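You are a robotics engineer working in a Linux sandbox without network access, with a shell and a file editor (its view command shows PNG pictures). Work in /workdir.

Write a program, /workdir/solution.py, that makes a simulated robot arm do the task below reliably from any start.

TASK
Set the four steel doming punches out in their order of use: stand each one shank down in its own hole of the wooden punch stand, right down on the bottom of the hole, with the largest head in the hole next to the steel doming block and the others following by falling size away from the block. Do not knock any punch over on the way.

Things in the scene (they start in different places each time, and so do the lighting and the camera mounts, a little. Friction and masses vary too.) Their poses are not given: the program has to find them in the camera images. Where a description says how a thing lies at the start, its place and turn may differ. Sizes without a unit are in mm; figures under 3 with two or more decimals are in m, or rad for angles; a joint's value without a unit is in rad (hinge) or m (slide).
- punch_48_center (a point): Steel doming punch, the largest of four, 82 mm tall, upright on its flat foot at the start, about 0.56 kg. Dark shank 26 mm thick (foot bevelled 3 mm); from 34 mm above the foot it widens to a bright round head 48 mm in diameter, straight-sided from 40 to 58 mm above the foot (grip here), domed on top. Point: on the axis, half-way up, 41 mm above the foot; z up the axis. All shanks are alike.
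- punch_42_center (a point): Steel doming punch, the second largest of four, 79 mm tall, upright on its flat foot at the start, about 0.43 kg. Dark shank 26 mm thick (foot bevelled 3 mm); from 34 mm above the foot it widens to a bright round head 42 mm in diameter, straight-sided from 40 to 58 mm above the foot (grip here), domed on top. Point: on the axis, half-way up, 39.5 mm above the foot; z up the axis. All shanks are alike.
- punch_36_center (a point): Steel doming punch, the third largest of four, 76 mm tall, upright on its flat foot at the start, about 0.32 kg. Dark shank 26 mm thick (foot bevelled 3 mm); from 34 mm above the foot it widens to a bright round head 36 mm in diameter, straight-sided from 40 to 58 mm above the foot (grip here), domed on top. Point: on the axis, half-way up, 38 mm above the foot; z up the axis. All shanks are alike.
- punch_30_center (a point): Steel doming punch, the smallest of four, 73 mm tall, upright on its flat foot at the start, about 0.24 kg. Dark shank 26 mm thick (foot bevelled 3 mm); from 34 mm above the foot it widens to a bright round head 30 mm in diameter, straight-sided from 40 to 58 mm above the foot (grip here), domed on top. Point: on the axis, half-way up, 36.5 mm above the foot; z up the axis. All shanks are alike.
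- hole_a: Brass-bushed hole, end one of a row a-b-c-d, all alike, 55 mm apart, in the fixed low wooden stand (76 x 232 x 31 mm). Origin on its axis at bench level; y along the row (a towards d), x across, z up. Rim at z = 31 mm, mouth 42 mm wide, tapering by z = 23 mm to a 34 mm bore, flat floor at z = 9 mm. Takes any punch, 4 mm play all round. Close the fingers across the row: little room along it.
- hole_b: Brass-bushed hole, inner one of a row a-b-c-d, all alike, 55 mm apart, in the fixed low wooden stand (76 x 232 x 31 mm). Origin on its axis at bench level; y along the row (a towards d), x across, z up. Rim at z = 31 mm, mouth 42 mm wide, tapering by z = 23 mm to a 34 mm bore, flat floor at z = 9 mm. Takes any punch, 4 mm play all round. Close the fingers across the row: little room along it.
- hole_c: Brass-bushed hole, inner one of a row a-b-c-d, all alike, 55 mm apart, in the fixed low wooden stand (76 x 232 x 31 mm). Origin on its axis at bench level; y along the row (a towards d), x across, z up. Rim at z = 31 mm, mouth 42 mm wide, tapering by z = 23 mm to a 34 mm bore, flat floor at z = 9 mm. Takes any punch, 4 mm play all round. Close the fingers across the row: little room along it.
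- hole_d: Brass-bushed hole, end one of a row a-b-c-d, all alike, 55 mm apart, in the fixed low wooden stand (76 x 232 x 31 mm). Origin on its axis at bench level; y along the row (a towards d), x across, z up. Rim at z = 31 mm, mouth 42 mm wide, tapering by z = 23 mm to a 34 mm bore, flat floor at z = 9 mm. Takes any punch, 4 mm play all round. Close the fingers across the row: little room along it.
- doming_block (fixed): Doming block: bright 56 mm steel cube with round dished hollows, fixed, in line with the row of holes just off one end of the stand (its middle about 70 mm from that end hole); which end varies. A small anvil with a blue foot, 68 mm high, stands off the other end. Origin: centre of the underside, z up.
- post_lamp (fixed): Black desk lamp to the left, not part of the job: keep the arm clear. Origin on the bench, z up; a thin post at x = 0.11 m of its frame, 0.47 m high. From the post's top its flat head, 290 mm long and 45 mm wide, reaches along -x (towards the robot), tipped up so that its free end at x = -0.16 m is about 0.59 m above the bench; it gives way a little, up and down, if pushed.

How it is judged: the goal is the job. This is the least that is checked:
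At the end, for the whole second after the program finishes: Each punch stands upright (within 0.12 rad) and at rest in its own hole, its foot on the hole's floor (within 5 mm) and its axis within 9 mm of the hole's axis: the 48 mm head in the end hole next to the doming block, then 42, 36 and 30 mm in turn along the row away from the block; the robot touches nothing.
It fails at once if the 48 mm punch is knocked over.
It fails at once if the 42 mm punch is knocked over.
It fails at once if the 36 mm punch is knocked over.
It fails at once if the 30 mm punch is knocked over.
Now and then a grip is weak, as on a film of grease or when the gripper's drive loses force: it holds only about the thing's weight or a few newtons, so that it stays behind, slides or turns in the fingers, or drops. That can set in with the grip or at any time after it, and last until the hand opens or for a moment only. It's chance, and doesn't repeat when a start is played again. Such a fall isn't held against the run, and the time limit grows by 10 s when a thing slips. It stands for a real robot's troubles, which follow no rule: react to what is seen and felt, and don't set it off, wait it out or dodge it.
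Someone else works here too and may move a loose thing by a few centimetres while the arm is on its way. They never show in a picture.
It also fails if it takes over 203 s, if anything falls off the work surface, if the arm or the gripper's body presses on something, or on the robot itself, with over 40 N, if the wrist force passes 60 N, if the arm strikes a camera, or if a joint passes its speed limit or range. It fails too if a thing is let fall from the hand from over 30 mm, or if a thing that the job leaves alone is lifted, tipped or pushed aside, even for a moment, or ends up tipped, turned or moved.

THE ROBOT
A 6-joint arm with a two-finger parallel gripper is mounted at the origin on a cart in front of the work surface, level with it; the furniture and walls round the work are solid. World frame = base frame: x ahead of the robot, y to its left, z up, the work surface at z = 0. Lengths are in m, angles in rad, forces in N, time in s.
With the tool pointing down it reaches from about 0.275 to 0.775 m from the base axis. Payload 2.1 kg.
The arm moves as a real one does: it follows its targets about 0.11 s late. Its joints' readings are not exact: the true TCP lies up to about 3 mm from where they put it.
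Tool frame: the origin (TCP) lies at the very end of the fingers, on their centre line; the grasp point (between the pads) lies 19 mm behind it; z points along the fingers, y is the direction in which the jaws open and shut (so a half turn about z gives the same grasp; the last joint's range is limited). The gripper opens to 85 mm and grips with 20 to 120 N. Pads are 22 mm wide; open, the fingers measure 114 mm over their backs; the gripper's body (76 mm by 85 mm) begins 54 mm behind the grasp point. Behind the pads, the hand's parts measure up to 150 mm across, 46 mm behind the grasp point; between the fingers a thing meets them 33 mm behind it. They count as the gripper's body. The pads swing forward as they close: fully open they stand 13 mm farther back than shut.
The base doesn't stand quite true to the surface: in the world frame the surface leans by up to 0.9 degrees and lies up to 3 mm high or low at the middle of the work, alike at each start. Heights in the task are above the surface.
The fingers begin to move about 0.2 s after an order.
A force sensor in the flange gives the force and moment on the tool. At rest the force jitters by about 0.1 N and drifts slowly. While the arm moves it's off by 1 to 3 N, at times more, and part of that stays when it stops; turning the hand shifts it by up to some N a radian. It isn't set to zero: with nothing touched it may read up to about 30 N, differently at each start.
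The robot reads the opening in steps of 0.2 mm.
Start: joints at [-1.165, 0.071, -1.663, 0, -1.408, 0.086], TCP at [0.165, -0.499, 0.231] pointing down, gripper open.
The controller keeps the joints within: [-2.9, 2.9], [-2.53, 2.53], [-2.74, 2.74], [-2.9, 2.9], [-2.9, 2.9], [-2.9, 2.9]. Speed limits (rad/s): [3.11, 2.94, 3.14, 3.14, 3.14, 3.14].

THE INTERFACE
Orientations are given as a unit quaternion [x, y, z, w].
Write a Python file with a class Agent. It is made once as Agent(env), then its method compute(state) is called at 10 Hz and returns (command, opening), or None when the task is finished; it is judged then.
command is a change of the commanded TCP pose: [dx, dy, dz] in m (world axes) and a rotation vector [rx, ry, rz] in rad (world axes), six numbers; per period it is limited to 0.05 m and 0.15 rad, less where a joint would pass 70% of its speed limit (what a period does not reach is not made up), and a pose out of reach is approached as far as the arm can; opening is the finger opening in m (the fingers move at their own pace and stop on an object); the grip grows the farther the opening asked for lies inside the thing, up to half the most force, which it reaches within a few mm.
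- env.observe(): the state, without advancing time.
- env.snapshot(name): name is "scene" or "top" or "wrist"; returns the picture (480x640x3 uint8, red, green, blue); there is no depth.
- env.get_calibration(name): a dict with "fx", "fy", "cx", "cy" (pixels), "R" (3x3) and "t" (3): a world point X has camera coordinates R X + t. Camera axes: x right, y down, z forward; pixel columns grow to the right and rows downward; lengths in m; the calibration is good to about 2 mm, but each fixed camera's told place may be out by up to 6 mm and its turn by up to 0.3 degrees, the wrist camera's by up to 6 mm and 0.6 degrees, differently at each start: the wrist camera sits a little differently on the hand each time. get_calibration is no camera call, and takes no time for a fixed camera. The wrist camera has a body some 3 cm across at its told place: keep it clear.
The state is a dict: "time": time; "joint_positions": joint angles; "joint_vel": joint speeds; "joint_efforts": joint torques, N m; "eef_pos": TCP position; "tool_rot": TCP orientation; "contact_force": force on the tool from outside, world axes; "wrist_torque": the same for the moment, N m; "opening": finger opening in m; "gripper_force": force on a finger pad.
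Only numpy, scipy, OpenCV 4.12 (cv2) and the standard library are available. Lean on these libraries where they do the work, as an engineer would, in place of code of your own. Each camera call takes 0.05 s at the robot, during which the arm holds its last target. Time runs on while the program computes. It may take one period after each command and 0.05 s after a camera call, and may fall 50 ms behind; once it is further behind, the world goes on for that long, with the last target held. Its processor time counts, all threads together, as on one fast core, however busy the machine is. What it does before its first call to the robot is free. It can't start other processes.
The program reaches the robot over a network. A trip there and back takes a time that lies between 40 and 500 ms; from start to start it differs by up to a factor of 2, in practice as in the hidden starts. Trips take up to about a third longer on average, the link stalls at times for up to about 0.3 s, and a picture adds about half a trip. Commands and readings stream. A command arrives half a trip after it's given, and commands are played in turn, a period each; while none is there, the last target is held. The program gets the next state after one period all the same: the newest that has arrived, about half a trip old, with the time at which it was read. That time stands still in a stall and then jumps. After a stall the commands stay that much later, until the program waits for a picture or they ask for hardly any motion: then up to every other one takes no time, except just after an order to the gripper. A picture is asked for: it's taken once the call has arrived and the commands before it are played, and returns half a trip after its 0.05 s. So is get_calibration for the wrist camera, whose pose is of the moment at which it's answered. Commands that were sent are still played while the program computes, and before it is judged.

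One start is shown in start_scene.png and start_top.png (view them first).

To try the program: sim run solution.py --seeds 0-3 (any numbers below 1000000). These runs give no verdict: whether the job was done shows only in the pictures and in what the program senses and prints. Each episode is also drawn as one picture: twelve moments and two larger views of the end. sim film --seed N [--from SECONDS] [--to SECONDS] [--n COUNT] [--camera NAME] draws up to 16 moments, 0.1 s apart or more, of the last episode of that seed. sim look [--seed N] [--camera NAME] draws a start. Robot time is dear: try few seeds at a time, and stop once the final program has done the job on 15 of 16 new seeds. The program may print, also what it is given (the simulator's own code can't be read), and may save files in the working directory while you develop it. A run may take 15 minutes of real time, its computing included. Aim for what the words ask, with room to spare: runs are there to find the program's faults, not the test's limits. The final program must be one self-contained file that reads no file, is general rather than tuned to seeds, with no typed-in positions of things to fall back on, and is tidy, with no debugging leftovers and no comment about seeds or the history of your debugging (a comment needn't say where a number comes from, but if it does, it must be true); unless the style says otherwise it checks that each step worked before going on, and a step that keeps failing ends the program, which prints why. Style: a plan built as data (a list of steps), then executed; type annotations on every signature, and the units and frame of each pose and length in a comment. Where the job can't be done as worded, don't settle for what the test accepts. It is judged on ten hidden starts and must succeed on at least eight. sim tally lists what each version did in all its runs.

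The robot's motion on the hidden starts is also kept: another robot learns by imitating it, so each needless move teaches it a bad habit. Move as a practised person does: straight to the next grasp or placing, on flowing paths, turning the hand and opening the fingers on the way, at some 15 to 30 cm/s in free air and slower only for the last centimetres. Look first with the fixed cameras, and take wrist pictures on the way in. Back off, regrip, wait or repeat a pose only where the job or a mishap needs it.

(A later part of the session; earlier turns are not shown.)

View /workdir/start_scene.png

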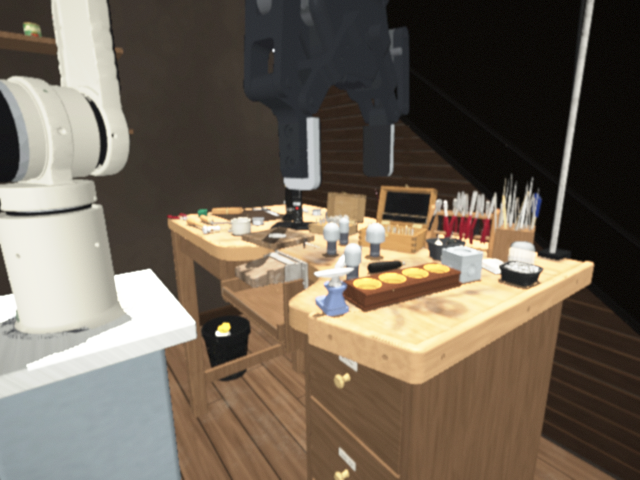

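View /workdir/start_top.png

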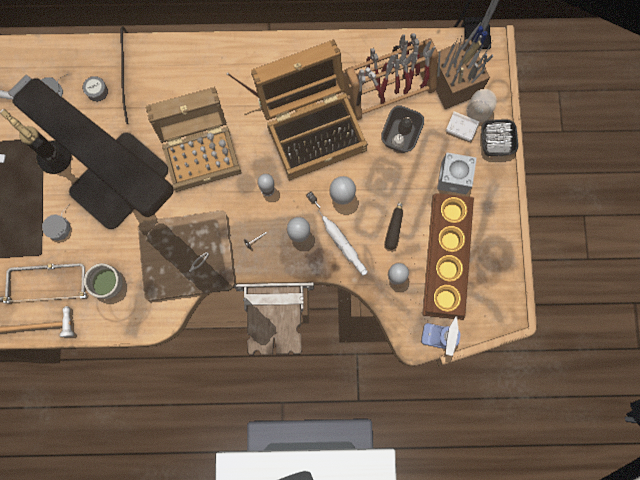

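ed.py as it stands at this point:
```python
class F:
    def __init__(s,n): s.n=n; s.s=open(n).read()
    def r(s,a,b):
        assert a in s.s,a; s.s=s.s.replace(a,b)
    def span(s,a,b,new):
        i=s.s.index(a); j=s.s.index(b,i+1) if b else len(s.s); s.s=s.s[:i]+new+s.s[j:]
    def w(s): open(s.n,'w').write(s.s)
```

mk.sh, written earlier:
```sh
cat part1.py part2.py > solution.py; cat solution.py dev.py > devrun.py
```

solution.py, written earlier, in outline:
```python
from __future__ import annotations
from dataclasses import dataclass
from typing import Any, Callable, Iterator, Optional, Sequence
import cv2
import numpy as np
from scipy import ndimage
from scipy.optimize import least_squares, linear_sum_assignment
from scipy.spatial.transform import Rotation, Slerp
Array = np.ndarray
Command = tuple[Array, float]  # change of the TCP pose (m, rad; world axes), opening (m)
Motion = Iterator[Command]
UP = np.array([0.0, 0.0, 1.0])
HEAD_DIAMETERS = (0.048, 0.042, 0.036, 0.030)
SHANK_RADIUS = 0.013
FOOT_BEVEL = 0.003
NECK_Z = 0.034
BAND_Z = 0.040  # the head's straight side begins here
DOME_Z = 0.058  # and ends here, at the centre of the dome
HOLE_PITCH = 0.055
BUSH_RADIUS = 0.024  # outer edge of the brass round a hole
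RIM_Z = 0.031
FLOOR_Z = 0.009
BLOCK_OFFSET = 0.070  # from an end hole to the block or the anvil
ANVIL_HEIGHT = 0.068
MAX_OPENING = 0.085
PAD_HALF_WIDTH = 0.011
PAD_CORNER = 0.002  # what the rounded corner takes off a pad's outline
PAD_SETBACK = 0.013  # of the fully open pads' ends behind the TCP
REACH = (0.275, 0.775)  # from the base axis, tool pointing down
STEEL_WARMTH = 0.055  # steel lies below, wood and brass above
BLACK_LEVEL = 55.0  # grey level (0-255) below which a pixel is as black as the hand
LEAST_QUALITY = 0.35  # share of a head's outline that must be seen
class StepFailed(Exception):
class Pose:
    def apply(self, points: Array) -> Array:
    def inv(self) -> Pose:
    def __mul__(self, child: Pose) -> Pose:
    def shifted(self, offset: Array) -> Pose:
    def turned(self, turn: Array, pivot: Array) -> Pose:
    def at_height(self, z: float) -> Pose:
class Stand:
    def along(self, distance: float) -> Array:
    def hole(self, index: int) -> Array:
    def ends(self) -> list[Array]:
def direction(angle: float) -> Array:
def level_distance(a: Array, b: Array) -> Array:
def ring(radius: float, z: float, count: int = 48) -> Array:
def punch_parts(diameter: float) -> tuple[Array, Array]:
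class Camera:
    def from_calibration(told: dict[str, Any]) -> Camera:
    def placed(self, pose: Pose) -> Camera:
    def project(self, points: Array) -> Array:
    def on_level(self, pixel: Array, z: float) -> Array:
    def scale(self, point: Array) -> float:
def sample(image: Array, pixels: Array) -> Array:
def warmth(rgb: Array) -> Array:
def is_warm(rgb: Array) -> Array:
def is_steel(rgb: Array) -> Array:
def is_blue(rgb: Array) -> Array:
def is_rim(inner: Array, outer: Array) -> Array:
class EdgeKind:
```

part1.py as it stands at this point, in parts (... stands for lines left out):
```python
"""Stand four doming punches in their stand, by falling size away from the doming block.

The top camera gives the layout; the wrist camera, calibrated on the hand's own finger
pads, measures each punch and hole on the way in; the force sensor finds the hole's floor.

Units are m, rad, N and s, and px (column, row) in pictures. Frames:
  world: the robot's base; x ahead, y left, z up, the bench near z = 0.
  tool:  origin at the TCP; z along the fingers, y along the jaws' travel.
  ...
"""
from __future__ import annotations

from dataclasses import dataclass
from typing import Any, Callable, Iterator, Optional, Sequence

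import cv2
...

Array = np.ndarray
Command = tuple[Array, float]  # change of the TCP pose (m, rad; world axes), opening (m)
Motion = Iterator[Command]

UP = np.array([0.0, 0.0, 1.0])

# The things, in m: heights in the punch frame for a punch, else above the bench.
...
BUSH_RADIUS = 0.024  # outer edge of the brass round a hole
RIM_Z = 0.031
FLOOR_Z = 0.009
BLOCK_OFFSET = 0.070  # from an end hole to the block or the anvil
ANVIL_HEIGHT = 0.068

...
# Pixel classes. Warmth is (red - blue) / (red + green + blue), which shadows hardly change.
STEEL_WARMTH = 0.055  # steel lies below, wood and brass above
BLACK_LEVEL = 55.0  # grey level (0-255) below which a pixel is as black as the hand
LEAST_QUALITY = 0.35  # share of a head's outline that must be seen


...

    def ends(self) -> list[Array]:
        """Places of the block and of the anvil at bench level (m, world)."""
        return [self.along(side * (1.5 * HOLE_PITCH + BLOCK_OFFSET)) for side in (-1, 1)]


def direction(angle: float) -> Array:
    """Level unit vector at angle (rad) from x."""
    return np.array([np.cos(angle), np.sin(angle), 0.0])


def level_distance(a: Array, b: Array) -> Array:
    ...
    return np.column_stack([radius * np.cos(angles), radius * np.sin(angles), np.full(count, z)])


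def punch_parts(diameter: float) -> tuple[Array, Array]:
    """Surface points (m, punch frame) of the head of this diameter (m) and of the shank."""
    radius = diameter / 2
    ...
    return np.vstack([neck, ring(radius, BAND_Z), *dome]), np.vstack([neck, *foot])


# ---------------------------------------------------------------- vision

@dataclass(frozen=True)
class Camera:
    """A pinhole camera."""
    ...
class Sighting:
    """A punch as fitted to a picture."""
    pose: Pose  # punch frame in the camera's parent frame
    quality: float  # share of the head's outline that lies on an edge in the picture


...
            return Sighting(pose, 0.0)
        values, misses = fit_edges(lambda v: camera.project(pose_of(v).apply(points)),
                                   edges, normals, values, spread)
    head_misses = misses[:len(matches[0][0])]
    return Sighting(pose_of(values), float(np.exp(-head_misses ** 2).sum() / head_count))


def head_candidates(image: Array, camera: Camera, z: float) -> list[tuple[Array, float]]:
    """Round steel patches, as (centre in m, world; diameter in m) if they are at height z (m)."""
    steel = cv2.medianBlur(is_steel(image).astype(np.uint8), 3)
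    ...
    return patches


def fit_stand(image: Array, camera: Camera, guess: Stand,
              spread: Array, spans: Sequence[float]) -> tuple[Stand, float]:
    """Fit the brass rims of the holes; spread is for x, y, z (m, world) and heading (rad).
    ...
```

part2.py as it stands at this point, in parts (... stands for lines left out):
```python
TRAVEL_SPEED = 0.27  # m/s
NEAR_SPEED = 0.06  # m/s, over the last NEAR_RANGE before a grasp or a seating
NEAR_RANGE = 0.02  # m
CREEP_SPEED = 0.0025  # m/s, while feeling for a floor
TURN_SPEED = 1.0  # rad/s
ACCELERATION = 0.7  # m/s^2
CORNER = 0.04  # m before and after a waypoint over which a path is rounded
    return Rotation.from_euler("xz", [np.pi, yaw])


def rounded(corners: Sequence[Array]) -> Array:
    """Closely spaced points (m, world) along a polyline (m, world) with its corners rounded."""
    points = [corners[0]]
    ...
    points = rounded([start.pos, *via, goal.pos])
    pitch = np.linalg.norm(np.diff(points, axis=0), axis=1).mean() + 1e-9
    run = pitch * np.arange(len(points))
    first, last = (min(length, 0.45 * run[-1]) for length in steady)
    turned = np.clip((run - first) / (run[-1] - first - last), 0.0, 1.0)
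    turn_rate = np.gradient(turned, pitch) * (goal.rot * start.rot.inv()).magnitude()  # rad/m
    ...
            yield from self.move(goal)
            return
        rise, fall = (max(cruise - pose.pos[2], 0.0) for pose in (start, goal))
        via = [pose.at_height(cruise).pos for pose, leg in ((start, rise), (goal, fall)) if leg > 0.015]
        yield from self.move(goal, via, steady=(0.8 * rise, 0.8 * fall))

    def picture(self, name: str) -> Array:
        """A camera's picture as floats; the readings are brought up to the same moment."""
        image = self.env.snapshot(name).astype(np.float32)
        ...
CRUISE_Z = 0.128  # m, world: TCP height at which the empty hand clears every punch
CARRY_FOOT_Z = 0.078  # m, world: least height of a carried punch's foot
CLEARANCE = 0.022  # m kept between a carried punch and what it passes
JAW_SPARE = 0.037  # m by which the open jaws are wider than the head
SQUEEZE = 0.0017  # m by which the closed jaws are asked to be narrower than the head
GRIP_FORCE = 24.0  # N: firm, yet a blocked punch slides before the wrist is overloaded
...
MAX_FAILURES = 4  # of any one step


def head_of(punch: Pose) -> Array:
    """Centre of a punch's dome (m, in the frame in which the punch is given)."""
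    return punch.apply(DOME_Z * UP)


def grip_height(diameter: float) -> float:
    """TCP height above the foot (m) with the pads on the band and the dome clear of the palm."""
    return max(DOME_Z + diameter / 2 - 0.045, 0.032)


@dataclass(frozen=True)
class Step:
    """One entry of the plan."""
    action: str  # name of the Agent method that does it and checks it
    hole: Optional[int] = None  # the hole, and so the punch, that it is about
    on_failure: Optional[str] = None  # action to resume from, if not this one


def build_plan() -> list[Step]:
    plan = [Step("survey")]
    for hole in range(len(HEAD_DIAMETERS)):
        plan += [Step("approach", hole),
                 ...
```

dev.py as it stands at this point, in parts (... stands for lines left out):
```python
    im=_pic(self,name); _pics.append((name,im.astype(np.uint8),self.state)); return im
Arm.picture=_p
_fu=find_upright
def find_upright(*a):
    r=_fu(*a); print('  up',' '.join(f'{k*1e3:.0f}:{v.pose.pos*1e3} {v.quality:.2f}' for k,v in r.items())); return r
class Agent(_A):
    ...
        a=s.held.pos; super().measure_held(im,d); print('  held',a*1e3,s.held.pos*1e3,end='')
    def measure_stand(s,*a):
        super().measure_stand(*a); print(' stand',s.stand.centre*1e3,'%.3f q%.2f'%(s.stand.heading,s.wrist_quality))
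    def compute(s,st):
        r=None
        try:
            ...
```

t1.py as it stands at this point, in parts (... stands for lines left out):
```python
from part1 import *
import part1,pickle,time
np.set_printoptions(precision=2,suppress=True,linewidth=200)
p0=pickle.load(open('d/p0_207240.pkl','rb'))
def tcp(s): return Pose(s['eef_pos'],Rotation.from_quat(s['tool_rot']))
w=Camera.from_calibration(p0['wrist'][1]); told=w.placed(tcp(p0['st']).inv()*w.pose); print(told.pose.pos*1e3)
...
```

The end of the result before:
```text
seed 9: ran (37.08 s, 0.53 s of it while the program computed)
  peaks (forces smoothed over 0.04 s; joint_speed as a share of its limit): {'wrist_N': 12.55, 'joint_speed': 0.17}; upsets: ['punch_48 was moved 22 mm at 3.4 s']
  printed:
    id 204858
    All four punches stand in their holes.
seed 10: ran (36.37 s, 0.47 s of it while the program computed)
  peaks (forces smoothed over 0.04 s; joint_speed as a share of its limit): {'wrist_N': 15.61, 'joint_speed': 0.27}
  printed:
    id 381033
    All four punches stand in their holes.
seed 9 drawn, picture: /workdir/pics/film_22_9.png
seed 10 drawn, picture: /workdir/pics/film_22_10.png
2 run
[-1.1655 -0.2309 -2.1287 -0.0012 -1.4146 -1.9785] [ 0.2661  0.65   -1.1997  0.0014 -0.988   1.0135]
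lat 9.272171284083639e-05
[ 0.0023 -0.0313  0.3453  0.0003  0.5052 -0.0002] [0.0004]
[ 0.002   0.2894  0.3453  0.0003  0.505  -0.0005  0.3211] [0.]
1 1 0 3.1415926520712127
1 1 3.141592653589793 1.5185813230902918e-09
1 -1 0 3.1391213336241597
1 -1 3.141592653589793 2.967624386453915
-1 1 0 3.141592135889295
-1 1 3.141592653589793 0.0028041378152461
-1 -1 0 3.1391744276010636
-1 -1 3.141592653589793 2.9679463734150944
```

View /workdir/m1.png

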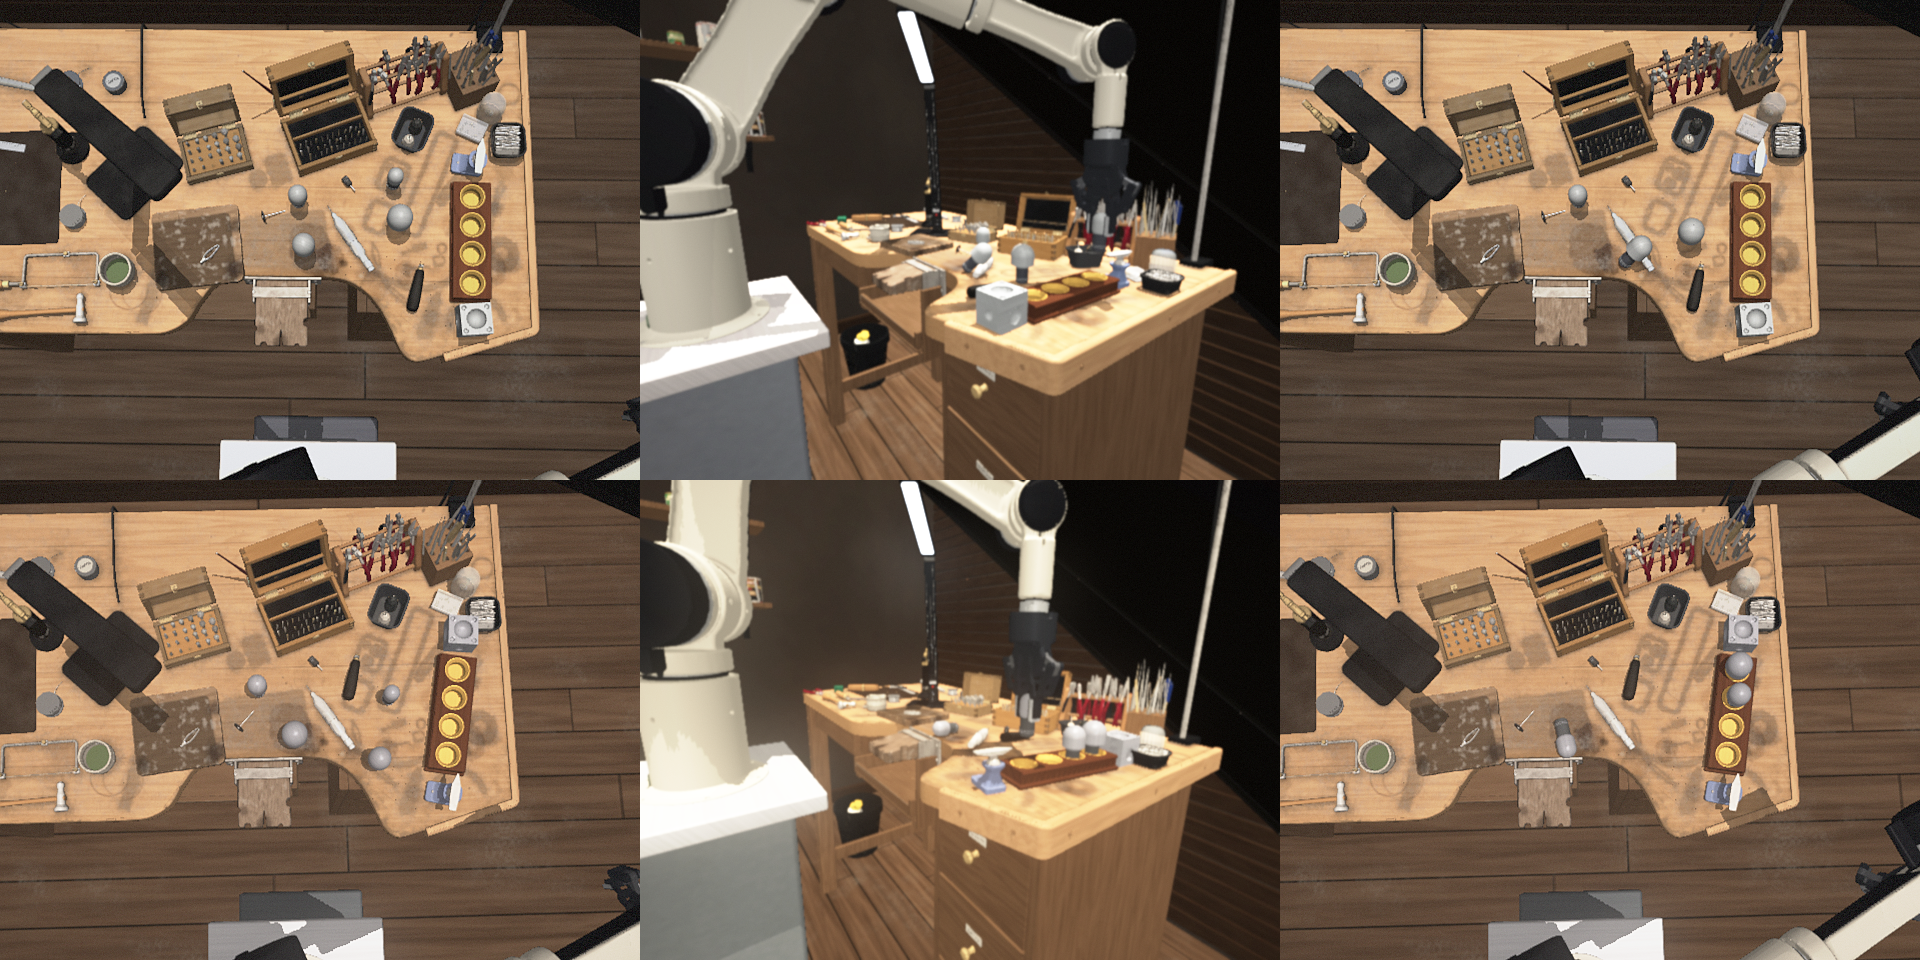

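```bash
cd /workdir; python - <<'E'
from ed import F
f=F('part1.py')
f.r("the force sensor finds the hole's floor.\n","the force sensor finds the hole's floor.\nA punch that slips away is looked for, stood up again if it fell over, and taken anew.\n")
f.r("Any, Callable, Iterator,","Any, Callable, Generator, Iterator,")
f.r("Motion = Iterator[Command]\n","Motion = Iterator[Command]\nActions = tuple[str, ...]  # names of Agent methods\n")
f.r("from dataclasses import dataclass\n","from collections import Counter\nfrom dataclasses import dataclass\nfrom functools import lru_cache\n")
f.r("def punch_parts","@lru_cache\ndef punch_parts")
f.r("BLOCK_OFFSET =","STAND_HALF_SIZE = (0.116, 0.038)  # along and across the row\nBLOCK_OFFSET =")
f.r("tool pointing down\n","tool pointing down\nSHOULDER_Z = 0.289  # this and the links below: fitted to the arm's joint and TCP readings\nUPPER_ARM = 0.345\nFOREARM = 0.505\nWRIST_TO_TCP = 0.321\n")
f.r("# share of a head's outline that must be seen","# of a Sighting, for it to count\nGOOD_QUALITY = 0.6  # of a Sighting, for it to be trusted from aside")
f.r("# share of the head's outline that lies on an edge in the picture","# outline that lies on edges in the picture, as a share of the head's")
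f.r("    head_misses = misses[:len(matches[0][0])]\n","");f.r("head_misses","misses")
f.r('''for side in (-1, 1)]
''','''for side in (-1, 1)]

    def beyond(self, points: Array) -> Array:
        """How far (m) points (m, world) lie outside the stand as seen from above."""
        local = Rotation.from_euler("z", -self.heading).apply(points - self.centre)[..., :2]
        return np.linalg.norm(np.maximum(np.abs(local) - STAND_HALF_SIZE, 0.0), axis=-1)
''')
f.r('''

# ---------------------------------------------------------------- vision''','''

def head_of(punch: Pose) -> Array:
    """Centre of a punch's dome (m, in the frame in which the punch is given)."""
    return punch.apply(DOME_Z * UP)


def lean_of(punch: Pose) -> tuple[float, float]:
    """Tilt from upright of a punch (world), and the bearing to which it leans (rad)."""
    x, y, z = punch.rot.apply(UP)
    return float(np.arctan2(np.hypot(x, y), z)), float(np.arctan2(y, x))


def resting_height(diameter: float, tilt: float) -> float:
    """Height (m) of the dome's centre over the lowest point of a punch tilted by tilt (rad)."""
    points = np.vstack(punch_parts(diameter))
    return float(np.max(points[:, 0] * np.sin(tilt) + (DOME_Z - points[:, 2]) * np.cos(tilt)))


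# ---------------------------------------------------------------- vision''')
f.span("def find_upright",None,'''def search_settings(camera: Camera, place: Array) -> tuple[Array, tuple[float, ...]]:
    """Spread (m, world axes) and spans (px) for fitting a punch near a place (m, world)."""
    scale = camera.scale(place)
    if scale > 1000.0:  # near enough for the apparent size to give the height
        return np.array([0.01, 0.01, 0.004]), (0.008 * scale, 6, 2)
    return np.array([0.01, 0.01, 1e-4]), (3, 2)


def find_upright(image: Array, camera: Camera, diameters: Sequence[float],
                 plausible: Callable[[Array], bool]) -> dict[float, Sighting]:
    """Find punches standing on the bench, by head diameter (m), at plausible places (m, world)."""
    options = []
    for centre, size in head_candidates(image, camera):
        if plausible(centre):
            base = Pose(centre - DOME_Z * UP, Rotation.identity())
            spread, spans = search_settings(camera, centre)
            options.append([fit_punch(image, camera, diameter, base.shifted, spread, spans)
                            if 0.5 < size / diameter < 1.35 else Sighting(base, 0.0)
                            for diameter in diameters])
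    scores = np.reshape([[seen.quality * (abs(seen.pose.pos[2]) < 0.01) for seen in row]
                         for row in options], (-1, len(diameters)))
    return {diameters[j]: options[i][j] for i, j in zip(*linear_sum_assignment(-scores ** 2))
            if scores[i, j] > LEAST_QUALITY}


def fit_resting(image: Array, camera: Camera, diameter: float, pixel: Array,
                level: float, tilt: float) -> Sighting:
    """Fit a punch with its head at pixel (px), resting at z = level (m, world), near tilt (rad)."""
    head = camera.on_level(pixel, level + resting_height(diameter, tilt))
    spread, spans = search_settings(camera, head)

    def leaning(offset: Array, angle: float, bearing: float) -> Pose:
        rot = Rotation.from_euler("yz", [angle, bearing])
        centre = np.append(head[:2], level + resting_height(diameter, angle)) + offset
        return Pose(centre - rot.apply(DOME_Z * UP), rot)

    def shank_share(bearing: float) -> float:
        pixels = camera.project(leaning(np.zeros(3), tilt, bearing).apply(shank))
        rgb = sample(image, pixels[None])
        return float(np.mean(~is_warm(rgb) * (1.0 + is_steel(rgb) * ~is_steel(rgb / 2.2))))

    if tilt == 0.0:
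        seen = fit_punch(image, camera, diameter, lambda v: leaning(v, 0.0, 0.0), spread, spans)
    else:
        shank = np.vstack([ring(0.9 * SHANK_RADIUS, z, 12) for z in np.linspace(0.004, NECK_Z, 6)])
        guess = max(np.linspace(-np.pi, np.pi, 37), key=shank_share)
        seen = fit_punch(image, camera, diameter,
                         lambda v: leaning(v[:3], tilt + v[3], guess + v[4]),
                         np.append(spread, [0.2, 0.3]), spans)
    gap = head_of(seen.pose)[2] - resting_height(diameter, lean_of(seen.pose)[0]) - level
    return seen if abs(gap) < 0.009 else Sighting(seen.pose, 0.0)


def find_stray(image: Array, camera: Camera, diameter: float, stand: Stand,
               plausible: Callable[[Array], bool]) -> Optional[Sighting]:
    """Find one punch, standing, leaning or lying, with its head at a plausible place (m, world)."""
    sightings = []
    for centre, size in head_candidates(image, camera):
        if 0.5 < size / diameter < 1.5 and REACH[0] < np.hypot(*centre[:2]) < REACH[1]:
            levels = (0.0, FLOOR_Z, RIM_Z) if stand.beyond(centre) < 0.02 else (0.0,)
            sightings += [fit_resting(image, camera, diameter, camera.project(centre), level, tilt)
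                          for level in levels for tilt in (0.0, 0.45, 0.8, 1.15, 1.57, 1.85)]
    sightings = [seen for seen in sightings
                 if seen.quality > 0.45 and plausible(head_of(seen.pose))]
    # A leaning fit has more freedom, so it must beat an upright one by a margin.
    return max(sightings, key=lambda seen: seen.quality - 0.06 * (lean_of(seen.pose)[0] > 0.0),
               default=None)
''')
f.span("def head_candidates","def fit_stand",'''def head_candidates(image: Array, camera: Camera) -> list[tuple[Array, float]]:
    """Round steel patches, as centre (m, world) and diameter (m) at a standing head's height."""
    steel = cv2.medianBlur(is_steel(image).astype(np.uint8), 3)
    depth = cv2.distanceTransform(steel, cv2.DIST_L2, cv2.DIST_MASK_PRECISE)
    least = 0.3 * min(HEAD_DIAMETERS) * camera.scale(camera.on_level(camera.centre, DOME_Z))  # px
    window = np.ones((2 * int(least) + 1,) * 2, np.uint8)
    peaks = ((depth >= cv2.dilate(depth, window)) & (depth > least)).astype(np.uint8)
    patches = []
    for pixel in cv2.connectedComponentsWithStats(cv2.dilate(peaks, window))[3][1:]:
        centre = camera.on_level(pixel, DOME_Z)
        patches.append((centre, 2 * depth[round(pixel[1]), round(pixel[0])] / camera.scale(centre)))
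    return patches


''')
f.w()

f=F('part2.py')
f.r("CREEP_SPEED = 0.0025  # m/s, while feeling for a floor","CREEP_SPEED = 0.008  # m/s, while feeling for a contact\nTOUCH_FORCE = 3.5  # N against the motion that mean a contact")
f.r("TURN_SPEED = 1.0","TURN_SPEED = 0.9")
f.r("def rounded(",'''def can_sweep(start: Pose, goal: Pose) -> bool:
    """Whether the arm gets straight from start to goal (TCP, world) well within its range."""
    share = np.linspace(0.0, 1.0, 16)
    rots = Slerp([0.0, 1.0], Rotation.concatenate([start.rot, goal.rot]))(share)
    wrists = np.linspace(start.pos, goal.pos, len(share)) - rots.apply(WRIST_TO_TCP * UP)
    out, up = np.hypot(wrists[:, 0], wrists[:, 1]), wrists[:, 2] - SHOULDER_Z
    span = np.hypot(out, up)
    if out.min() < REACH[0] or span.max() > UPPER_ARM + FOREARM - 0.04:
        return False
    droop = np.arccos((span ** 2 + FOREARM ** 2 - UPPER_ARM ** 2) / (2 * span * FOREARM))
    forearms = Rotation.from_euler("ZY", np.column_stack([np.arctan2(wrists[:, 1], wrists[:, 0]),
                                                          np.arctan2(out, up) + droop]))
    hands = forearms.inv() * rots * Rotation.from_euler("z", np.pi)
    roll, bend, spin = np.abs(hands.as_euler("ZYZ")).T
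    return bool(max(roll.max(), spin.max()) < 2.7 and bend.min() > 0.45 and bend.max() < 2.3)


def rounded(''')
f.r('''    def picture(self''','''    def brake(self, change: Array) -> Motion:
        """Come to rest from a motion of change (m, world axes) per period."""
        for share in (0.65, 0.3):
            yield self.command(self.target.shifted(share * change))

    def feel(self, goal: Pose, free: Array, lead: float) -> Motion:
        """Creep towards goal (world) until the force differs from free (N, world axes).

        The target stays within lead (m) of the late readings, which bounds the push.
        """
        way = (goal.pos - self.target.pos) / np.linalg.norm(goal.pos - self.target.pos)
        for _ in range(round(12.0 / PERIOD)):
            reached = self.measured().pos
            if (free - self.force()) @ way > TOUCH_FORCE or (goal.pos - reached) @ way < 0.001:
                return
            room = min((reached - self.target.pos) @ way + lead, (goal.pos - self.target.pos) @ way)
            yield self.command(self.target.shifted(np.clip(room, 0.0, CREEP_SPEED * PERIOD) * way))

    def picture(self''')
f.r('''        via = [pose.at_height(cruise).pos for pose, leg in ((start, rise), (goal, fall)) if leg > 0.015]''','''        via = [pose.at_height(cruise).pos for pose in (start, goal) if pose.pos[2] < cruise - 0.015]''')
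f.span("HOVER_Z = ",None,'''HOVER_Z = 0.115  # m, world: TCP height from which a standing punch is looked at
CRUISE_Z = 0.128  # m, world: TCP height at which the empty hand clears the punches
RESCUE_Z = 0.145  # m, world: TCP height for finding and turning a punch that got away
CARRY_FOOT_Z = 0.078  # m, world: least height of a carried punch's foot
CLEARANCE = 0.022  # m kept between a carried punch's foot and what it passes over
WORK_RADIUS = 0.53  # m from the stand within which the hand stays clear of the lamp
JAW_SPARE = 0.037  # m by which the open jaws are wider than the head
RESCUE_JAW_SPARE = 0.016  # m, the same for a fallen punch
SQUEEZE = 0.005  # m by which the closed jaws are asked to be narrower than the head
PAD_GIVE = 0.002  # m by which the opening reads less than a gripped head's diameter
UPRIGHT_TILT = 0.17  # rad: a punch at rest that looks less tilted than this is on its foot
MAX_FAILURES = 5  # of any one step

ROUTINE: Actions = ("approach", "grasp", "carry", "seat", "release")
RESCUE: Actions = ("pick_up", "stand_up")


@dataclass(frozen=True)
class Step:
    """One entry of the plan."""
    action: str  # the Agent method that does it and checks it; it may return actions to do next
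    hole: Optional[int] = None  # the hole, and so the punch, that it is about


def build_plan() -> list[Step]:
    holes = range(len(HEAD_DIAMETERS))
    return [Step("survey"),
            *(Step(action, hole) for hole in holes for action in ROUTINE),
            Step("withdraw"),
            *(Step("confirm", hole) for hole in holes)]


def grip_height(diameter: float) -> float:
    """TCP height above the foot (m) with the pads on the band and the dome clear of the palm."""
    return max(DOME_Z + diameter / 2 - 0.045, 0.032)


def backed_off(tcp: Pose, distance: float) -> Pose:
    """A TCP pose (world) drawn back by distance (m) along the fingers."""
    return tcp.shifted(-distance * tcp.rot.apply(UP))


def rescue_grips(punch: Pose, diameter: float) -> Iterator[Pose]:
    """TCP poses (world) with the pads on the band of a leaning or lying punch (world)."""
    tilt, bearing = lean_of(punch)
    band = punch.apply((BAND_Z + DOME_Z) / 2 * UP)
    for lean in sorted({min(tilt, limit) for limit in (0.3, 0.5, 0.65, 0.8)}):
        depth = min(0.012, (band[2] - 0.003 - PAD_HALF_WIDTH * np.sin(lean)) / np.cos(lean))
        for spin in np.linspace(0.0, 2 * np.pi, 12 if lean == tilt else 2, endpoint=False):
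            rot = Rotation.from_euler("yz", [lean, bearing]) * pointing_down(spin)
            yield Pose(band + rot.apply(depth * UP), rot)


class Agent:
    """Runs the plan, one command per period."""

    def __init__(self, env: Any) -> None:
        self.arm = Arm(env)
        self.parked = self.arm.target  # TCP pose (world) that leaves the top camera's view free
        self.top = Camera.from_calibration(env.get_calibration("top"))  # world
        self.scene = Camera.from_calibration(env.get_calibration("scene"))  # world
        wrist = Camera.from_calibration(env.get_calibration("wrist"))
        self.told_wrist = wrist.placed(self.parked.inv() * wrist.pose)  # tool frame
        self.wrist = self.told_wrist  # tool frame, corrected on the pads
        self.wrist_quality = 0.0
        self.stand: Optional[Stand] = None
        self.floor_felt = False  # whether the stand's height is known by touch
        self.punches: dict[float, Pose] = {}  # head diameter (m) -> last known pose, world
        self.spots: dict[float, Array] = {}  # head diameter (m) -> where it stood (m, world)
        self.held: Optional[Pose] = None  # the punch in the hand, tool frame
        self.set_down: Optional[Pose] = None  # world: where a rescued punch is to stand
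        self.last_look: Optional[Array] = None  # scene picture of the finished row
        self.commands = self.execute(build_plan())

    def compute(self, state: dict[str, Any]) -> Optional[Command]:
        self.arm.state = state
        return next(self.commands, None)

    def execute(self, plan: list[Step]) -> Motion:
        """Work through the plan; a failed step puts its remedy in place of the punch's routine."""
        failures: Counter[Step] = Counter()
        while plan:
            step = plan.pop(0)
            action = getattr(self, step.action)
            try:
                sequel = yield from action() if step.hole is None else action(step.hole)
            except StepFailed as reason:
                print(f"{self.arm.state['time']:.1f} s: {step} failed: {reason}")
                failures[step] += 1
                if failures[step] >= MAX_FAILURES:
                    print(f"Giving up, as {step} keeps failing: {reason}")
                    return
                sequel = self.remedy(step)
                while plan and plan[0].hole == step.hole:
                    plan.pop(0)
            plan[:0] = [Step(name, step.hole) for name in sequel or ()]
        print("All four punches stand in their holes.")

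    def remedy(self, failed: Step) -> Actions:
        if failed.hole is None or failed.action == "release":
            return (failed.action,)
        if failed.action in ("carry", "seat") and self.holding(HEAD_DIAMETERS[failed.hole]):
            return ROUTINE[ROUTINE.index("carry"):]
        return ("search",)

    # ---- the steps of the job

    def survey(self) -> Motion:
        """Find the stand, the block's end of it and the punches with the top camera."""
        image = self.arm.picture("top")
        self.stand = find_stand(image, self.top)
        found = find_upright(image, self.top, HEAD_DIAMETERS, self.in_work_area)
        if len(found) < len(HEAD_DIAMETERS):
            raise StepFailed(f"only {len(found)} punches are in view")
        self.punches = {diameter: seen.pose for diameter, seen in found.items()}
        yield from ()

    def approach(self, hole: int) -> Motion:
        """Bring the open hand over the punch and measure where it and its neighbours stand now."""
        diameter, arm = HEAD_DIAMETERS[hole], self.arm
        arm.opening = min(diameter + JAW_SPARE, MAX_OPENING)
        yield from arm.hop(self.grasp_pose(diameter).at_height(HOVER_Z), CRUISE_Z)
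        image, camera = yield from self.wrist_view()
        found = find_upright(image, camera, HEAD_DIAMETERS[hole:], self.in_work_area)
        trusted = {size: seen.pose for size, seen in found.items() if seen.quality > GOOD_QUALITY
                   or size == diameter and level_distance(seen.pose.pos, arm.target.pos) < 0.02}
        self.punches.update(trusted)
        if diameter not in trusted:
            raise StepFailed("the punch does not stand where it did")
        self.spots[diameter] = trusted[diameter].pos

    def grasp(self, hole: int) -> Motion:
        """Go down round the head and close on it."""
        diameter, arm = HEAD_DIAMETERS[hole], self.arm
        goal = self.grasp_pose(diameter)
        far = level_distance(goal.pos, arm.target.pos) > 0.015
        above = goal.at_height(arm.target.pos[2]) if far else backed_off(goal, 0.05)
        yield from arm.move(goal, [above.pos], gentle=True, steady=(0.0, 0.055))
        yield from self.close_on(diameter)

    def carry(self, hole: int) -> Motion:
        """Take the punch over its hole, and measure both the hole and the punch in the hand."""
        diameter, arm = HEAD_DIAMETERS[hole], self.arm
        seat = self.seat_pose(hole)
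        hang = seat.pos[2] - self.stand.centre[2] - FLOOR_Z  # m from the TCP down to the foot
        cruise = self.carry_height(diameter, arm.target.pos, seat.pos) + hang
        yield from self.carrying(diameter, arm.hop(seat.at_height(CARRY_FOOT_Z + hang), cruise))
        image, camera = yield from self.wrist_view()
        self.measure_held(image, diameter)
        self.measure_stand(image, camera)

    def seat(self, hole: int) -> Motion:
        """Lower the shank into the hole until the floor takes the weight."""
        diameter, arm = HEAD_DIAMETERS[hole], self.arm
        goal, free = self.seat_pose(hole), arm.force()
        landing = goal.shifted(-0.0008 * UP if self.floor_felt else np.zeros(3))
        yield from self.carrying(diameter, arm.move(landing, [goal.pos + 0.042 * UP], gentle=True,
                                                    steady=(0.0, 0.03)))
        yield from self.carrying(diameter, arm.feel(goal.shifted(-0.007 * UP), free, 0.0016))
        short = arm.measured().pos[2] - goal.pos[2]  # m
        if short > 0.005:
            raise StepFailed("the punch stopped above the floor of the hole")
        if short > -0.004 and not self.floor_felt:
            self.stand = Stand(self.stand.centre + short * UP, self.stand.heading)
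            self.floor_felt = True
        self.punches[diameter] = goal * self.held

    def release(self, hole: int) -> Motion:
        """Let go, opening already as wide as the next punch needs."""
        following = HEAD_DIAMETERS[min(hole + 1, len(HEAD_DIAMETERS) - 1)]
        yield from self.let_go(HEAD_DIAMETERS[hole], following + JAW_SPARE)

    def withdraw(self) -> Motion:
        """Lift the hand clear and look at the row from the side."""
        yield from self.arm.move(self.arm.target.at_height(CRUISE_Z))
        self.last_look = self.arm.picture("scene")

    def confirm(self, hole: int) -> Motion:
        """Check in the side view that the punch's dome still shows over its hole."""
        dome = self.stand.hole(hole) + ring(0.005, FLOOR_Z + DOME_Z + 0.1 * HEAD_DIAMETERS[hole])
        if is_steel(sample(self.last_look, self.scene.project(dome)[None])).mean() < 0.3:
            raise StepFailed("no head shows over the hole")
        yield from ()

    # ---- the steps after a mishap

    def search(self, hole: int) -> Generator[Command, None, Actions]:
        """Find a punch that got away, and return what it takes to get it into its hole."""
        diameter, arm = HEAD_DIAMETERS[hole], self.arm
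        arm.opening = min(diameter + JAW_SPARE, MAX_OPENING)
        seen = yield from self.look_for(diameter, head_of(self.punches[diameter]))
        if seen is None:
            yield from arm.hop(Pose(self.parked.pos, arm.target.rot), RESCUE_Z)
            seen = self.stray_in(arm.picture("top"), self.top, diameter)
        if seen is not None and level_distance(head_of(seen.pose), arm.target.pos) > 0.035:
            seen = yield from self.look_for(diameter, head_of(seen.pose))
        if seen is None:
            raise StepFailed("the punch is nowhere to be seen")
        self.punches[diameter] = seen.pose
        off = head_of(seen.pose) - self.stand.hole(hole) - (FLOOR_Z + DOME_Z) * UP  # m, world axes
        if np.hypot(off[0], off[1]) < 0.007 and abs(off[2]) < 0.006:
            return ()
        if lean_of(seen.pose)[0] > UPRIGHT_TILT:
            return RESCUE + ROUTINE
        self.punches[diameter] = Pose(head_of(seen.pose) - DOME_Z * UP, Rotation.identity())
        return ROUTINE[ROUTINE.index("grasp"):]

    def pick_up(self, hole: int) -> Motion:
        """Take a fallen punch by its head, with the hand leaning the way the punch does."""
        diameter, arm = HEAD_DIAMETERS[hole], self.arm
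        grip, self.set_down = self.plan_rescue(diameter)
        arm.opening = diameter + RESCUE_JAW_SPARE
        yield from self.reach_in(grip, 0.022)
        yield from arm.hold(1.0)
        yield from arm.feel(grip, arm.force(), 0.003)
        yield arm.command(backed_off(Pose(arm.measured().pos, grip.rot), 0.001))
        yield from self.close_on(diameter)

    def stand_up(self, hole: int) -> Motion:
        """Turn the punch upright and stand it on a free spot of the bench."""
        diameter, arm = HEAD_DIAMETERS[hole], self.arm
        yield from self.carrying(diameter, self.back_out())
        above = (self.set_down * self.held.inv()).at_height(RESCUE_Z)
        yield from self.carrying(diameter, arm.move(above))
        image, _ = yield from self.wrist_view()
        self.measure_held(image, diameter)
        goal, free = self.set_down * self.held.inv(), arm.force()
        yield from self.carrying(diameter, arm.move(goal.shifted(0.004 * UP), gentle=True,
                                                    steady=(0.0, 0.03)))
        yield from self.carrying(diameter, arm.feel(goal.shifted(-0.01 * UP), free, 0.0016))
        self.punches[diameter] = self.set_down
        yield from self.let_go(diameter, diameter + RESCUE_JAW_SPARE)
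        yield from self.back_out()

    # ---- parts of steps

    def close_on(self, diameter: float) -> Motion:
        """Grip the head of this diameter (m); if that fails, open again."""
        arm, wide = self.arm, self.arm.opening
        arm.opening = diameter - SQUEEZE
        yield from arm.until(lambda: self.holding(diameter), 2.2)
        if not self.holding(diameter):
            yield from self.let_go(diameter, wide)
            raise StepFailed("the fingers did not close on the head")
        self.held = arm.measured().inv() * self.punches[diameter]
        self.held = self.held.shifted(head_of(self.held) * [0, -1, 0])  # the jaws centre it

    def let_go(self, diameter: float, opening: float) -> Motion:
        """Ease off any downward push and open from a head's diameter (m) towards opening (m)."""
        arm = self.arm

        def clear() -> bool:
            return arm.state["opening"] > diameter + 0.001 and arm.state["gripper_force"] < 5.0

        arm.opening = opening
        yield arm.command(arm.target.at_height(arm.measured().pos[2] - 0.0005))
        yield from arm.until(clear, 2.5)
        if not clear():
            raise StepFailed("the fingers did not open")

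    def carrying(self, diameter: float, motion: Motion) -> Motion:
        """Make a motion, and break it off as soon as the head (diameter in m) is felt to go."""
        for change, opening in motion:
            yield change, opening
            try:
                self.check_grip(diameter)
            except StepFailed:
                yield from self.arm.brake(change[:3] * [1, 1, change[2] > 0])
                raise

    def reach_in(self, grip: Pose, short: float) -> Motion:
        """Turn the hand aloft, then go in along the fingers to short (m) of grip (world)."""
        entry = backed_off(grip, 0.055)
        yield from self.arm.move(entry.at_height(RESCUE_Z))
        yield from self.arm.move(backed_off(grip, short), [entry.pos], gentle=True)

    def back_out(self) -> Motion:
        """Draw back along the fingers, then rise."""
        entry = backed_off(self.arm.target, 0.055)
        yield from self.arm.move(entry.at_height(max(RESCUE_Z, entry.pos[2])), [entry.pos])

    def look_for(self, diameter: float,
                 place: Array) -> Generator[Command, None, Optional[Sighting]]:
        """Look down on a place (m, world) for the punch with this head diameter (m)."""
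        if self.arm.target.pos[2] < 0.09:
            yield from self.back_out()
        view = Pose(place, pointing_down(self.row_yaw())).at_height(RESCUE_Z)
        yield from self.arm.hop(view, CRUISE_Z)
        image, camera = yield from self.wrist_view()
        return self.stray_in(image, camera, diameter)

    # ---- planning

    def in_work_area(self, place: Array) -> bool:
        """Whether a place (m, world) is in reach, short of the lamp, and not block or anvil."""
        return bool(REACH[0] < np.hypot(place[0], place[1]) < REACH[1]
                    and level_distance(place, self.stand.centre) < WORK_RADIUS + 0.07
                    and level_distance(np.array(self.stand.ends()), place).min() > 0.035)

    def row_yaw(self) -> float:
        """Tool yaw (rad, world) that closes the jaws across the row, camera away from the base."""
        return (self.stand.heading + np.pi / 2) % np.pi - np.pi / 2

    def obstacles(self, diameter: float) -> list[tuple[Array, float]]:
        """Block, anvil and all punches but one, as posts: middle of the top (m, world), radius."""
        posts = [(head_of(pose) + size / 2 * UP, size / 2)
                 for size, pose in self.punches.items() if size != diameter]
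        return posts + [(place + ANVIL_HEIGHT * UP, 0.035) for place in self.stand.ends()]

    def hand_gap(self, tcp: Pose, diameter: float, opening: float) -> float:
        """Least gap (m) from the hand at tcp (world) to all but the punch of this diameter (m)."""
        half = opening / 2
        side = np.array([  # balls that cover one side of the hand: centre (m, tool), radius (m)
            [0.0, half + 0.004, -0.012, 0.011], [0.0, half + 0.01, -0.036, 0.014],
            [0.0, half + 0.016, -0.068, 0.018], [0.0, 0.015, -0.11, 0.04],
            [0.0, 0.0, -0.18, 0.045], [*self.wrist.pose.pos, 0.022]])
        balls = np.vstack([side, side * [1, -1, 1, 1]])
        centres = tcp.apply(balls[:, :3])
        solids = [(level_distance(centres, top) - radius, top[2])
                  for top, radius in self.obstacles(diameter)]
        solids.append((self.stand.beyond(centres), self.stand.centre[2] + RIM_Z))
        return min(np.min(np.hypot(np.maximum(aside, 0.0), np.maximum(centres[:, 2] - top, 0.0))
                          - balls[:, 3]) for aside, top in solids)

    def grasp_pose(self, diameter: float) -> Pose:
        """TCP pose (world) on a standing punch, turned from the row's yaw only to keep clear."""
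        pos = self.punches[diameter].pos + grip_height(diameter) * UP

        def pose(turn: float) -> Pose:
            return Pose(pos, pointing_down(self.row_yaw() + turn))

        def cost(turn: float) -> float:
            crowding = max(0.012 - self.hand_gap(pose(turn), diameter, self.arm.opening), 0.0)
            change = (pose(turn).rot * self.arm.target.rot.inv()).magnitude()
            return abs(turn) + 1.2 * change + 400.0 * crowding

        return pose(min(np.linspace(-1.5, 1.5, 31), key=cost))

    def seat_pose(self, hole: int) -> Pose:
        """TCP pose (world) that stands the held punch upright on the floor of its hole."""
        righting = Rotation.align_vectors([-UP], [self.held.rot.apply(UP)])[0]
        rot = pointing_down(self.row_yaw()) * righting
        return Pose(self.stand.hole(hole) + FLOOR_Z * UP - rot.apply(self.held.pos), rot)

    def carry_height(self, diameter: float, start: Array, end: Array) -> float:
        """Foot height (m, world) that clears what stands between start and end (m, world)."""
        line = np.linspace(start, end, 60)
        return max([CARRY_FOOT_Z] + [top[2] + CLEARANCE for top, radius in self.obstacles(diameter)
                                     if level_distance(line, top).min() < radius + 0.027])

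    def plan_rescue(self, diameter: float) -> tuple[Pose, Pose]:
        """Choose a grip on a fallen punch (TCP, world) and its pose once stood up (world)."""
        punch = self.punches[diameter]

        def cost(tcp: Pose) -> float:
            wrist = backed_off(tcp, WRIST_TO_TCP).pos
            gap = min(self.hand_gap(pose, diameter, diameter + RESCUE_JAW_SPARE)
                      for pose in (tcp, backed_off(tcp, 0.03), backed_off(tcp, 0.055)))
            if gap < -0.004 or level_distance(wrist, self.stand.centre) > WORK_RADIUS:
                return np.inf
            lean = np.arccos(np.clip(-tcp.rot.apply(UP)[2], -1.0, 1.0))
            turn = (tcp.rot * pointing_down(self.row_yaw()).inv()).magnitude()
            stretch = max(np.hypot(wrist[0], wrist[1]) - 0.6, 0.0)  # m out over the bench's back
            return lean ** 2 + 0.2 * turn + 3.0 * stretch + 100.0 * max(0.015 - gap, 0.0)

        places = [Pose(spot, Rotation.from_euler("z", yaw)) for spot in self.spots.values()
                  if all(level_distance(spot, top) > radius + 0.035
                         for top, radius in self.obstacles(diameter))
                  for yaw in np.linspace(-np.pi, np.pi, 16, endpoint=False)]
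        options = []
        for grip in rescue_grips(punch, diameter):
            price = cost(grip)
            if np.isfinite(price):
                options += [(price + cost(place * punch.inv() * grip), grip, place)
                            for place in places]
        for price, grip, place in sorted(options, key=lambda option: option[0]):
            put = place * punch.inv() * grip
            stops = [self.arm.target, grip.at_height(RESCUE_Z), grip, grip.at_height(RESCUE_Z),
                     put.at_height(RESCUE_Z), put, backed_off(put, 0.055).at_height(RESCUE_Z),
                     Pose(put.pos, pointing_down(self.row_yaw())).at_height(HOVER_Z)]
            stops[1] = stops[3] = backed_off(grip, 0.055).at_height(RESCUE_Z)
            if np.isfinite(price) and all(map(can_sweep, stops, stops[1:])):
                return grip, place
        raise StepFailed("the hand cannot get at the fallen punch")

    # ---- sensing

    def holding(self, diameter: float) -> bool:
        """Whether the jaws are stopped by a head of this diameter (m)."""
        state = self.arm.state
        fits = abs(state["opening"] + PAD_GIVE - diameter) < 0.0026
        return fits and state["gripper_force"] > 0.5

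    def check_grip(self, diameter: float) -> None:
        """Fail if the head (diameter in m) has left the jaws, noting where that happened."""
        if not self.holding(diameter):
            self.punches[diameter] = self.arm.measured() * self.held
            raise StepFailed("the punch has slipped out of the hand")

    def wrist_view(self) -> Generator[Command, None, tuple[Array, Camera]]:
        """A wrist picture at rest and its camera (world); fully open pads calibrate the camera."""
        yield from self.arm.hold(0.2)
        image = self.arm.picture("wrist")
        if self.arm.state["opening"] > MAX_OPENING - 0.0005:
            camera, quality = calibrate_on_pads(image, self.told_wrist)
            if quality > self.wrist_quality:
                self.wrist, self.wrist_quality = camera, quality
        if self.wrist_quality < 0.4:
            raise StepFailed("the finger pads cannot be made out in the wrist picture")
        return image, self.wrist.placed(self.arm.measured() * self.wrist.pose)

    def stray_in(self, image: Array, camera: Camera, diameter: float) -> Optional[Sighting]:
        """The punch with this head diameter (m) in a picture, wherever no other one is."""
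        others = np.array([head_of(pose) for size, pose in self.punches.items()
                           if size != diameter])
        return find_stray(image, camera, diameter, self.stand, lambda place: (
            self.in_work_area(place) and level_distance(others, place).min() > 0.022))

    def measure_held(self, image: Array, diameter: float) -> None:
        """Update from a wrist picture how the punch has slid or swung between the pads."""
        self.check_grip(diameter)
        held, spans = self.held, (18, 6, 2)

        def swinging(values: Array) -> Pose:
            return held.turned(np.array([0.0, values[3], 0.0]), head_of(held)).shifted(values[:3])

        spread = np.array([0.004, 0.002, 0.008, 0.2])  # m along the tool axes, rad about tool y
        slid = fit_punch(image, self.wrist, diameter, held.shifted, spread[:3], spans, HELD_EDGE)
        swung = fit_punch(image, self.wrist, diameter, swinging, spread, spans, HELD_EDGE)
        swing = (swung.pose.rot * held.rot.inv()).magnitude()
        seen = swung if swing > 0.08 and swung.quality > slid.quality else slid
        if seen.quality > LEAST_QUALITY:
            self.held = seen.pose

    def measure_stand(self, image: Array, camera: Camera) -> None:
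        """Update the stand from the rims that show in a wrist picture (camera in the world)."""
        spread = np.array([0.01, 0.01, 1e-5 if self.floor_felt else 0.003, 0.01])  # m, m, m, rad
        stand, seen = fit_stand(image, camera, self.stand, spread, (30, 12, 5, 2))
        if seen < 0.25:
            raise StepFailed("the hole cannot be made out")
        self.stand = stand
''')
f.r('''            stops = [self.arm.target, grip.at_height(RESCUE_Z), grip, grip.at_height(RESCUE_Z),
                     put.at_height(RESCUE_Z), put, backed_off(put, 0.055).at_height(RESCUE_Z),
                     Pose(put.pos, pointing_down(self.row_yaw())).at_height(HOVER_Z)]
            stops[1] = stops[3] = backed_off(grip, 0.055).at_height(RESCUE_Z)
''','''            entry, leave = (backed_off(tcp, 0.055).at_height(RESCUE_Z) for tcp in (grip, put))
            stops = [self.arm.target, entry, grip, entry, put.at_height(RESCUE_Z), put, leave,
                     Pose(put.pos, pointing_down(self.row_yaw())).at_height(HOVER_Z)]
''')
f.s=f.s.replace(", 0.055)",", ENTRY)").replace("JAW_SPARE = 0.037","ENTRY = 0.055  # m along the fingers from a grip to where they are clear of the head\nJAW_SPARE = 0.037")
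f.r("first, last = (min(length, 0.45 * run[-1]) for length in steady)","first, last = np.array(steady) * min(1.0, 0.8 * run[-1] / (sum(steady) + 1e-9))")
f.w()
f=F('dev.py')
f.r("    def compute",'''    def seat(s,h):
        g=s.seat_pose(h).pos[2]; f0=s.arm.force(); t=s.arm.state['time']
        yield from super().seat(h); print('  seat short %.1f t %.1f'%((s.arm.measured().pos[2]-g)*1e3,s.arm.state['time']-t),s.arm.force()-f0)
    def stray_in(s,im,c,d):
        r=super().stray_in(im,c,d); print('  stray %.1f'%s.arm.state['time'],r and (head_of(r.pose)*1e3,np.degrees(lean_of(r.pose)),round(r.quality,2))); return r
    def plan_rescue(s,d):
        g,p=super().plan_rescue(d); print('  rescue',g.pos*1e3,g.rot.apply(UP)*100,p.pos*1e3,(p*s.punches[d].inv()*g).rot.apply(UP)*100); return g,p
    def compute''')
f.w()
E
sh mk.sh; awk 'length>100{print FILENAME":"FNR": "$0}' part1.py part2.py
cat > t7.py <<'E'
from solution import *
import pickle,time,types
np.set_printoptions(precision=1,suppress=True,linewidth=200)
p0=pickle.load(open('d/p0_207240.pkl','rb'))
def agent(i):
    log,pics,cal=pickle.load(open(f'd/r{i}.pkl','rb')); cal['wrist']=p0['wrist'][1]
    env=types.SimpleNamespace(observe=lambda:log[0][0],get_calibration=cal.get,snapshot=lambda n:pics[0][1])
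    a=Agent(env); list(a.survey()); return a,pics
if __name__=='__main__':
  for i in (247054,250341,527552,478293):
    a,pics=agent(i); im=pics[-1][1].astype(np.float32)
    print([round(float(np.median(warmth(sample(im,a.scene.project(a.stand.hole(h)+ring(.005,.067+.1*HEAD_DIAMETERS[h]))[None])))),3) for h in range(4)])
  for i in (204858,381033):
    a,pics=agent(i); a.spots={d:p.pos for d,p in a.punches.items()}
    for d in HEAD_DIAMETERS:
        t=time.time();r=find_stray(pics[-1][1].astype(np.float32),a.top,d,a.stand,a.in_work_area); print(d,r and (head_of(r.pose)*1e3,np.degrees(lean_of(r.pose)),r.quality),time.time()-t)
  rng=np.random.default_rng(0);ok=[]
  for k in range(60):
    a,_=agent([204858,381033,247054,478293][k%4]); h=rng.integers(4); d=HEAD_DIAMETERS[h]
    a.spots={e:a.punches[e].pos for e in HEAD_DIAMETERS[:h+1]}
    for j in range(h): a.punches[HEAD_DIAMETERS[j]]=Pose(a.stand.hole(j)+.009*UP,Rotation.identity())
    u=rng.uniform(0,.7); c=a.spots[d]*(1-u)+u*a.stand.hole(h); c[2]=d/2; az=rng.uniform(-3.14,3.14); R=Rotation.from_euler('yz',[1.57,az])
    a.punches[d]=Pose(c-R.apply(DOME_Z*UP),R); a.arm.target=Pose(c,pointing_down(0)).at_height(.145)
    try: a.plan_rescue(d); ok.append(1)
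    except StepFailed: ok.append(0); print('no',h,c*1e3,round(az,1),round(a.stand.beyond(c)*1e3),[round(1e3*(level_distance(c,t)-r)) for t,r in a.obstacles(d)])
  print(np.mean(ok))
E
python t7.py
```

```text
part1.py:227:     return is_warm(inner) & is_warm(outer) & (inner[..., 1] > 1.3 * outer[..., 1]) & (yellower > 0.04)
part1.py:284:     slope = np.linalg.norm(ndimage.gaussian_filter1d(kind.signal(strips), 1.5, axis=1, order=1), axis=2)
part1.py:381:     blobs = cv2.GaussianBlur(yellow, (0, 0), 0.5 * radius) - cv2.GaussianBlur(yellow, (0, 0), radius)
part2.py:48:     return np.column_stack([np.interp(np.linspace(0, run[-1], 200), run, axis) for axis in points.T])
[0.019, 0.023, 0.027, 0.031]
[0.028, 0.029, 0.03, 0.031]
[0.014, 0.015, 0.014, 0.016]
[0.021, 0.021, 0.024, 0.036]
0.048 (array([ 538.2, -183.8,   58. ]), array([0., 0.]), 0.9808241869977489) 0.7384717464447021
0.042 (array([509.5, -91. ,  48.6]), array([ 44.1, -52.3]), 0.9235935291633248) 0.8859236240386963
0.036 (array([605.7,  27.1,  58. ]), array([0., 0.]), 0.9378831885222009) 1.012681484222412
0.03 (array([481.4, -62.6,  57.7]), array([ 21.4, 142.4]), 0.7023084656422279) 0.8674511909484863
0.048 (array([ 607.8, -314.2,   67. ]), array([0., 0.]), 0.8226379723525797) 1.4623260498046875
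0.042 (array([ 547.3, -305.8,   89. ]), array([0., 0.]), 0.9269355608822654) 1.4211840629577637
0.036 (array([465.9,  11.4,  21.6]), array([  80.9, -168.2]), 1.0479694596589704) 1.4235584735870361
0.03 (array([466. ,   8.1,  18.6]), array([  84.1, -163.9]), 0.6566395002589217) 1.1593990325927734
no 3 [ 434.2 -236.2   15. ] 0.3 0 [57, 105, 155, 213, 36]
no 0 [ 541.6 -146.2   24. ] 0.7 120 [195, 29, 83, 192, 177]
no 3 [ 434.9 -245.4   15. ] 3.0 0 [51, 100, 151, 210, 33]
no 3 [ 496.1 -243.2   15. ] -0.5 17 [38, 110, 65, 164, 91]
no 3 [ 621.9 -255.5   15. ] -3.0 10 [62, 156, 107, 214, 43]
no 3 [ 489.9 -248.8   15. ] 3.0 10 [33, 112, 66, 168, 83]
no 3 [ 512.  -227.8   15. ] 2.0 8 [77, 32, 37, 132, 117]
no 1 [ 557.3 -149.4   21. ] -1.7 108 [51, 138, 116, 167, 185]
0.8666666666666667
```

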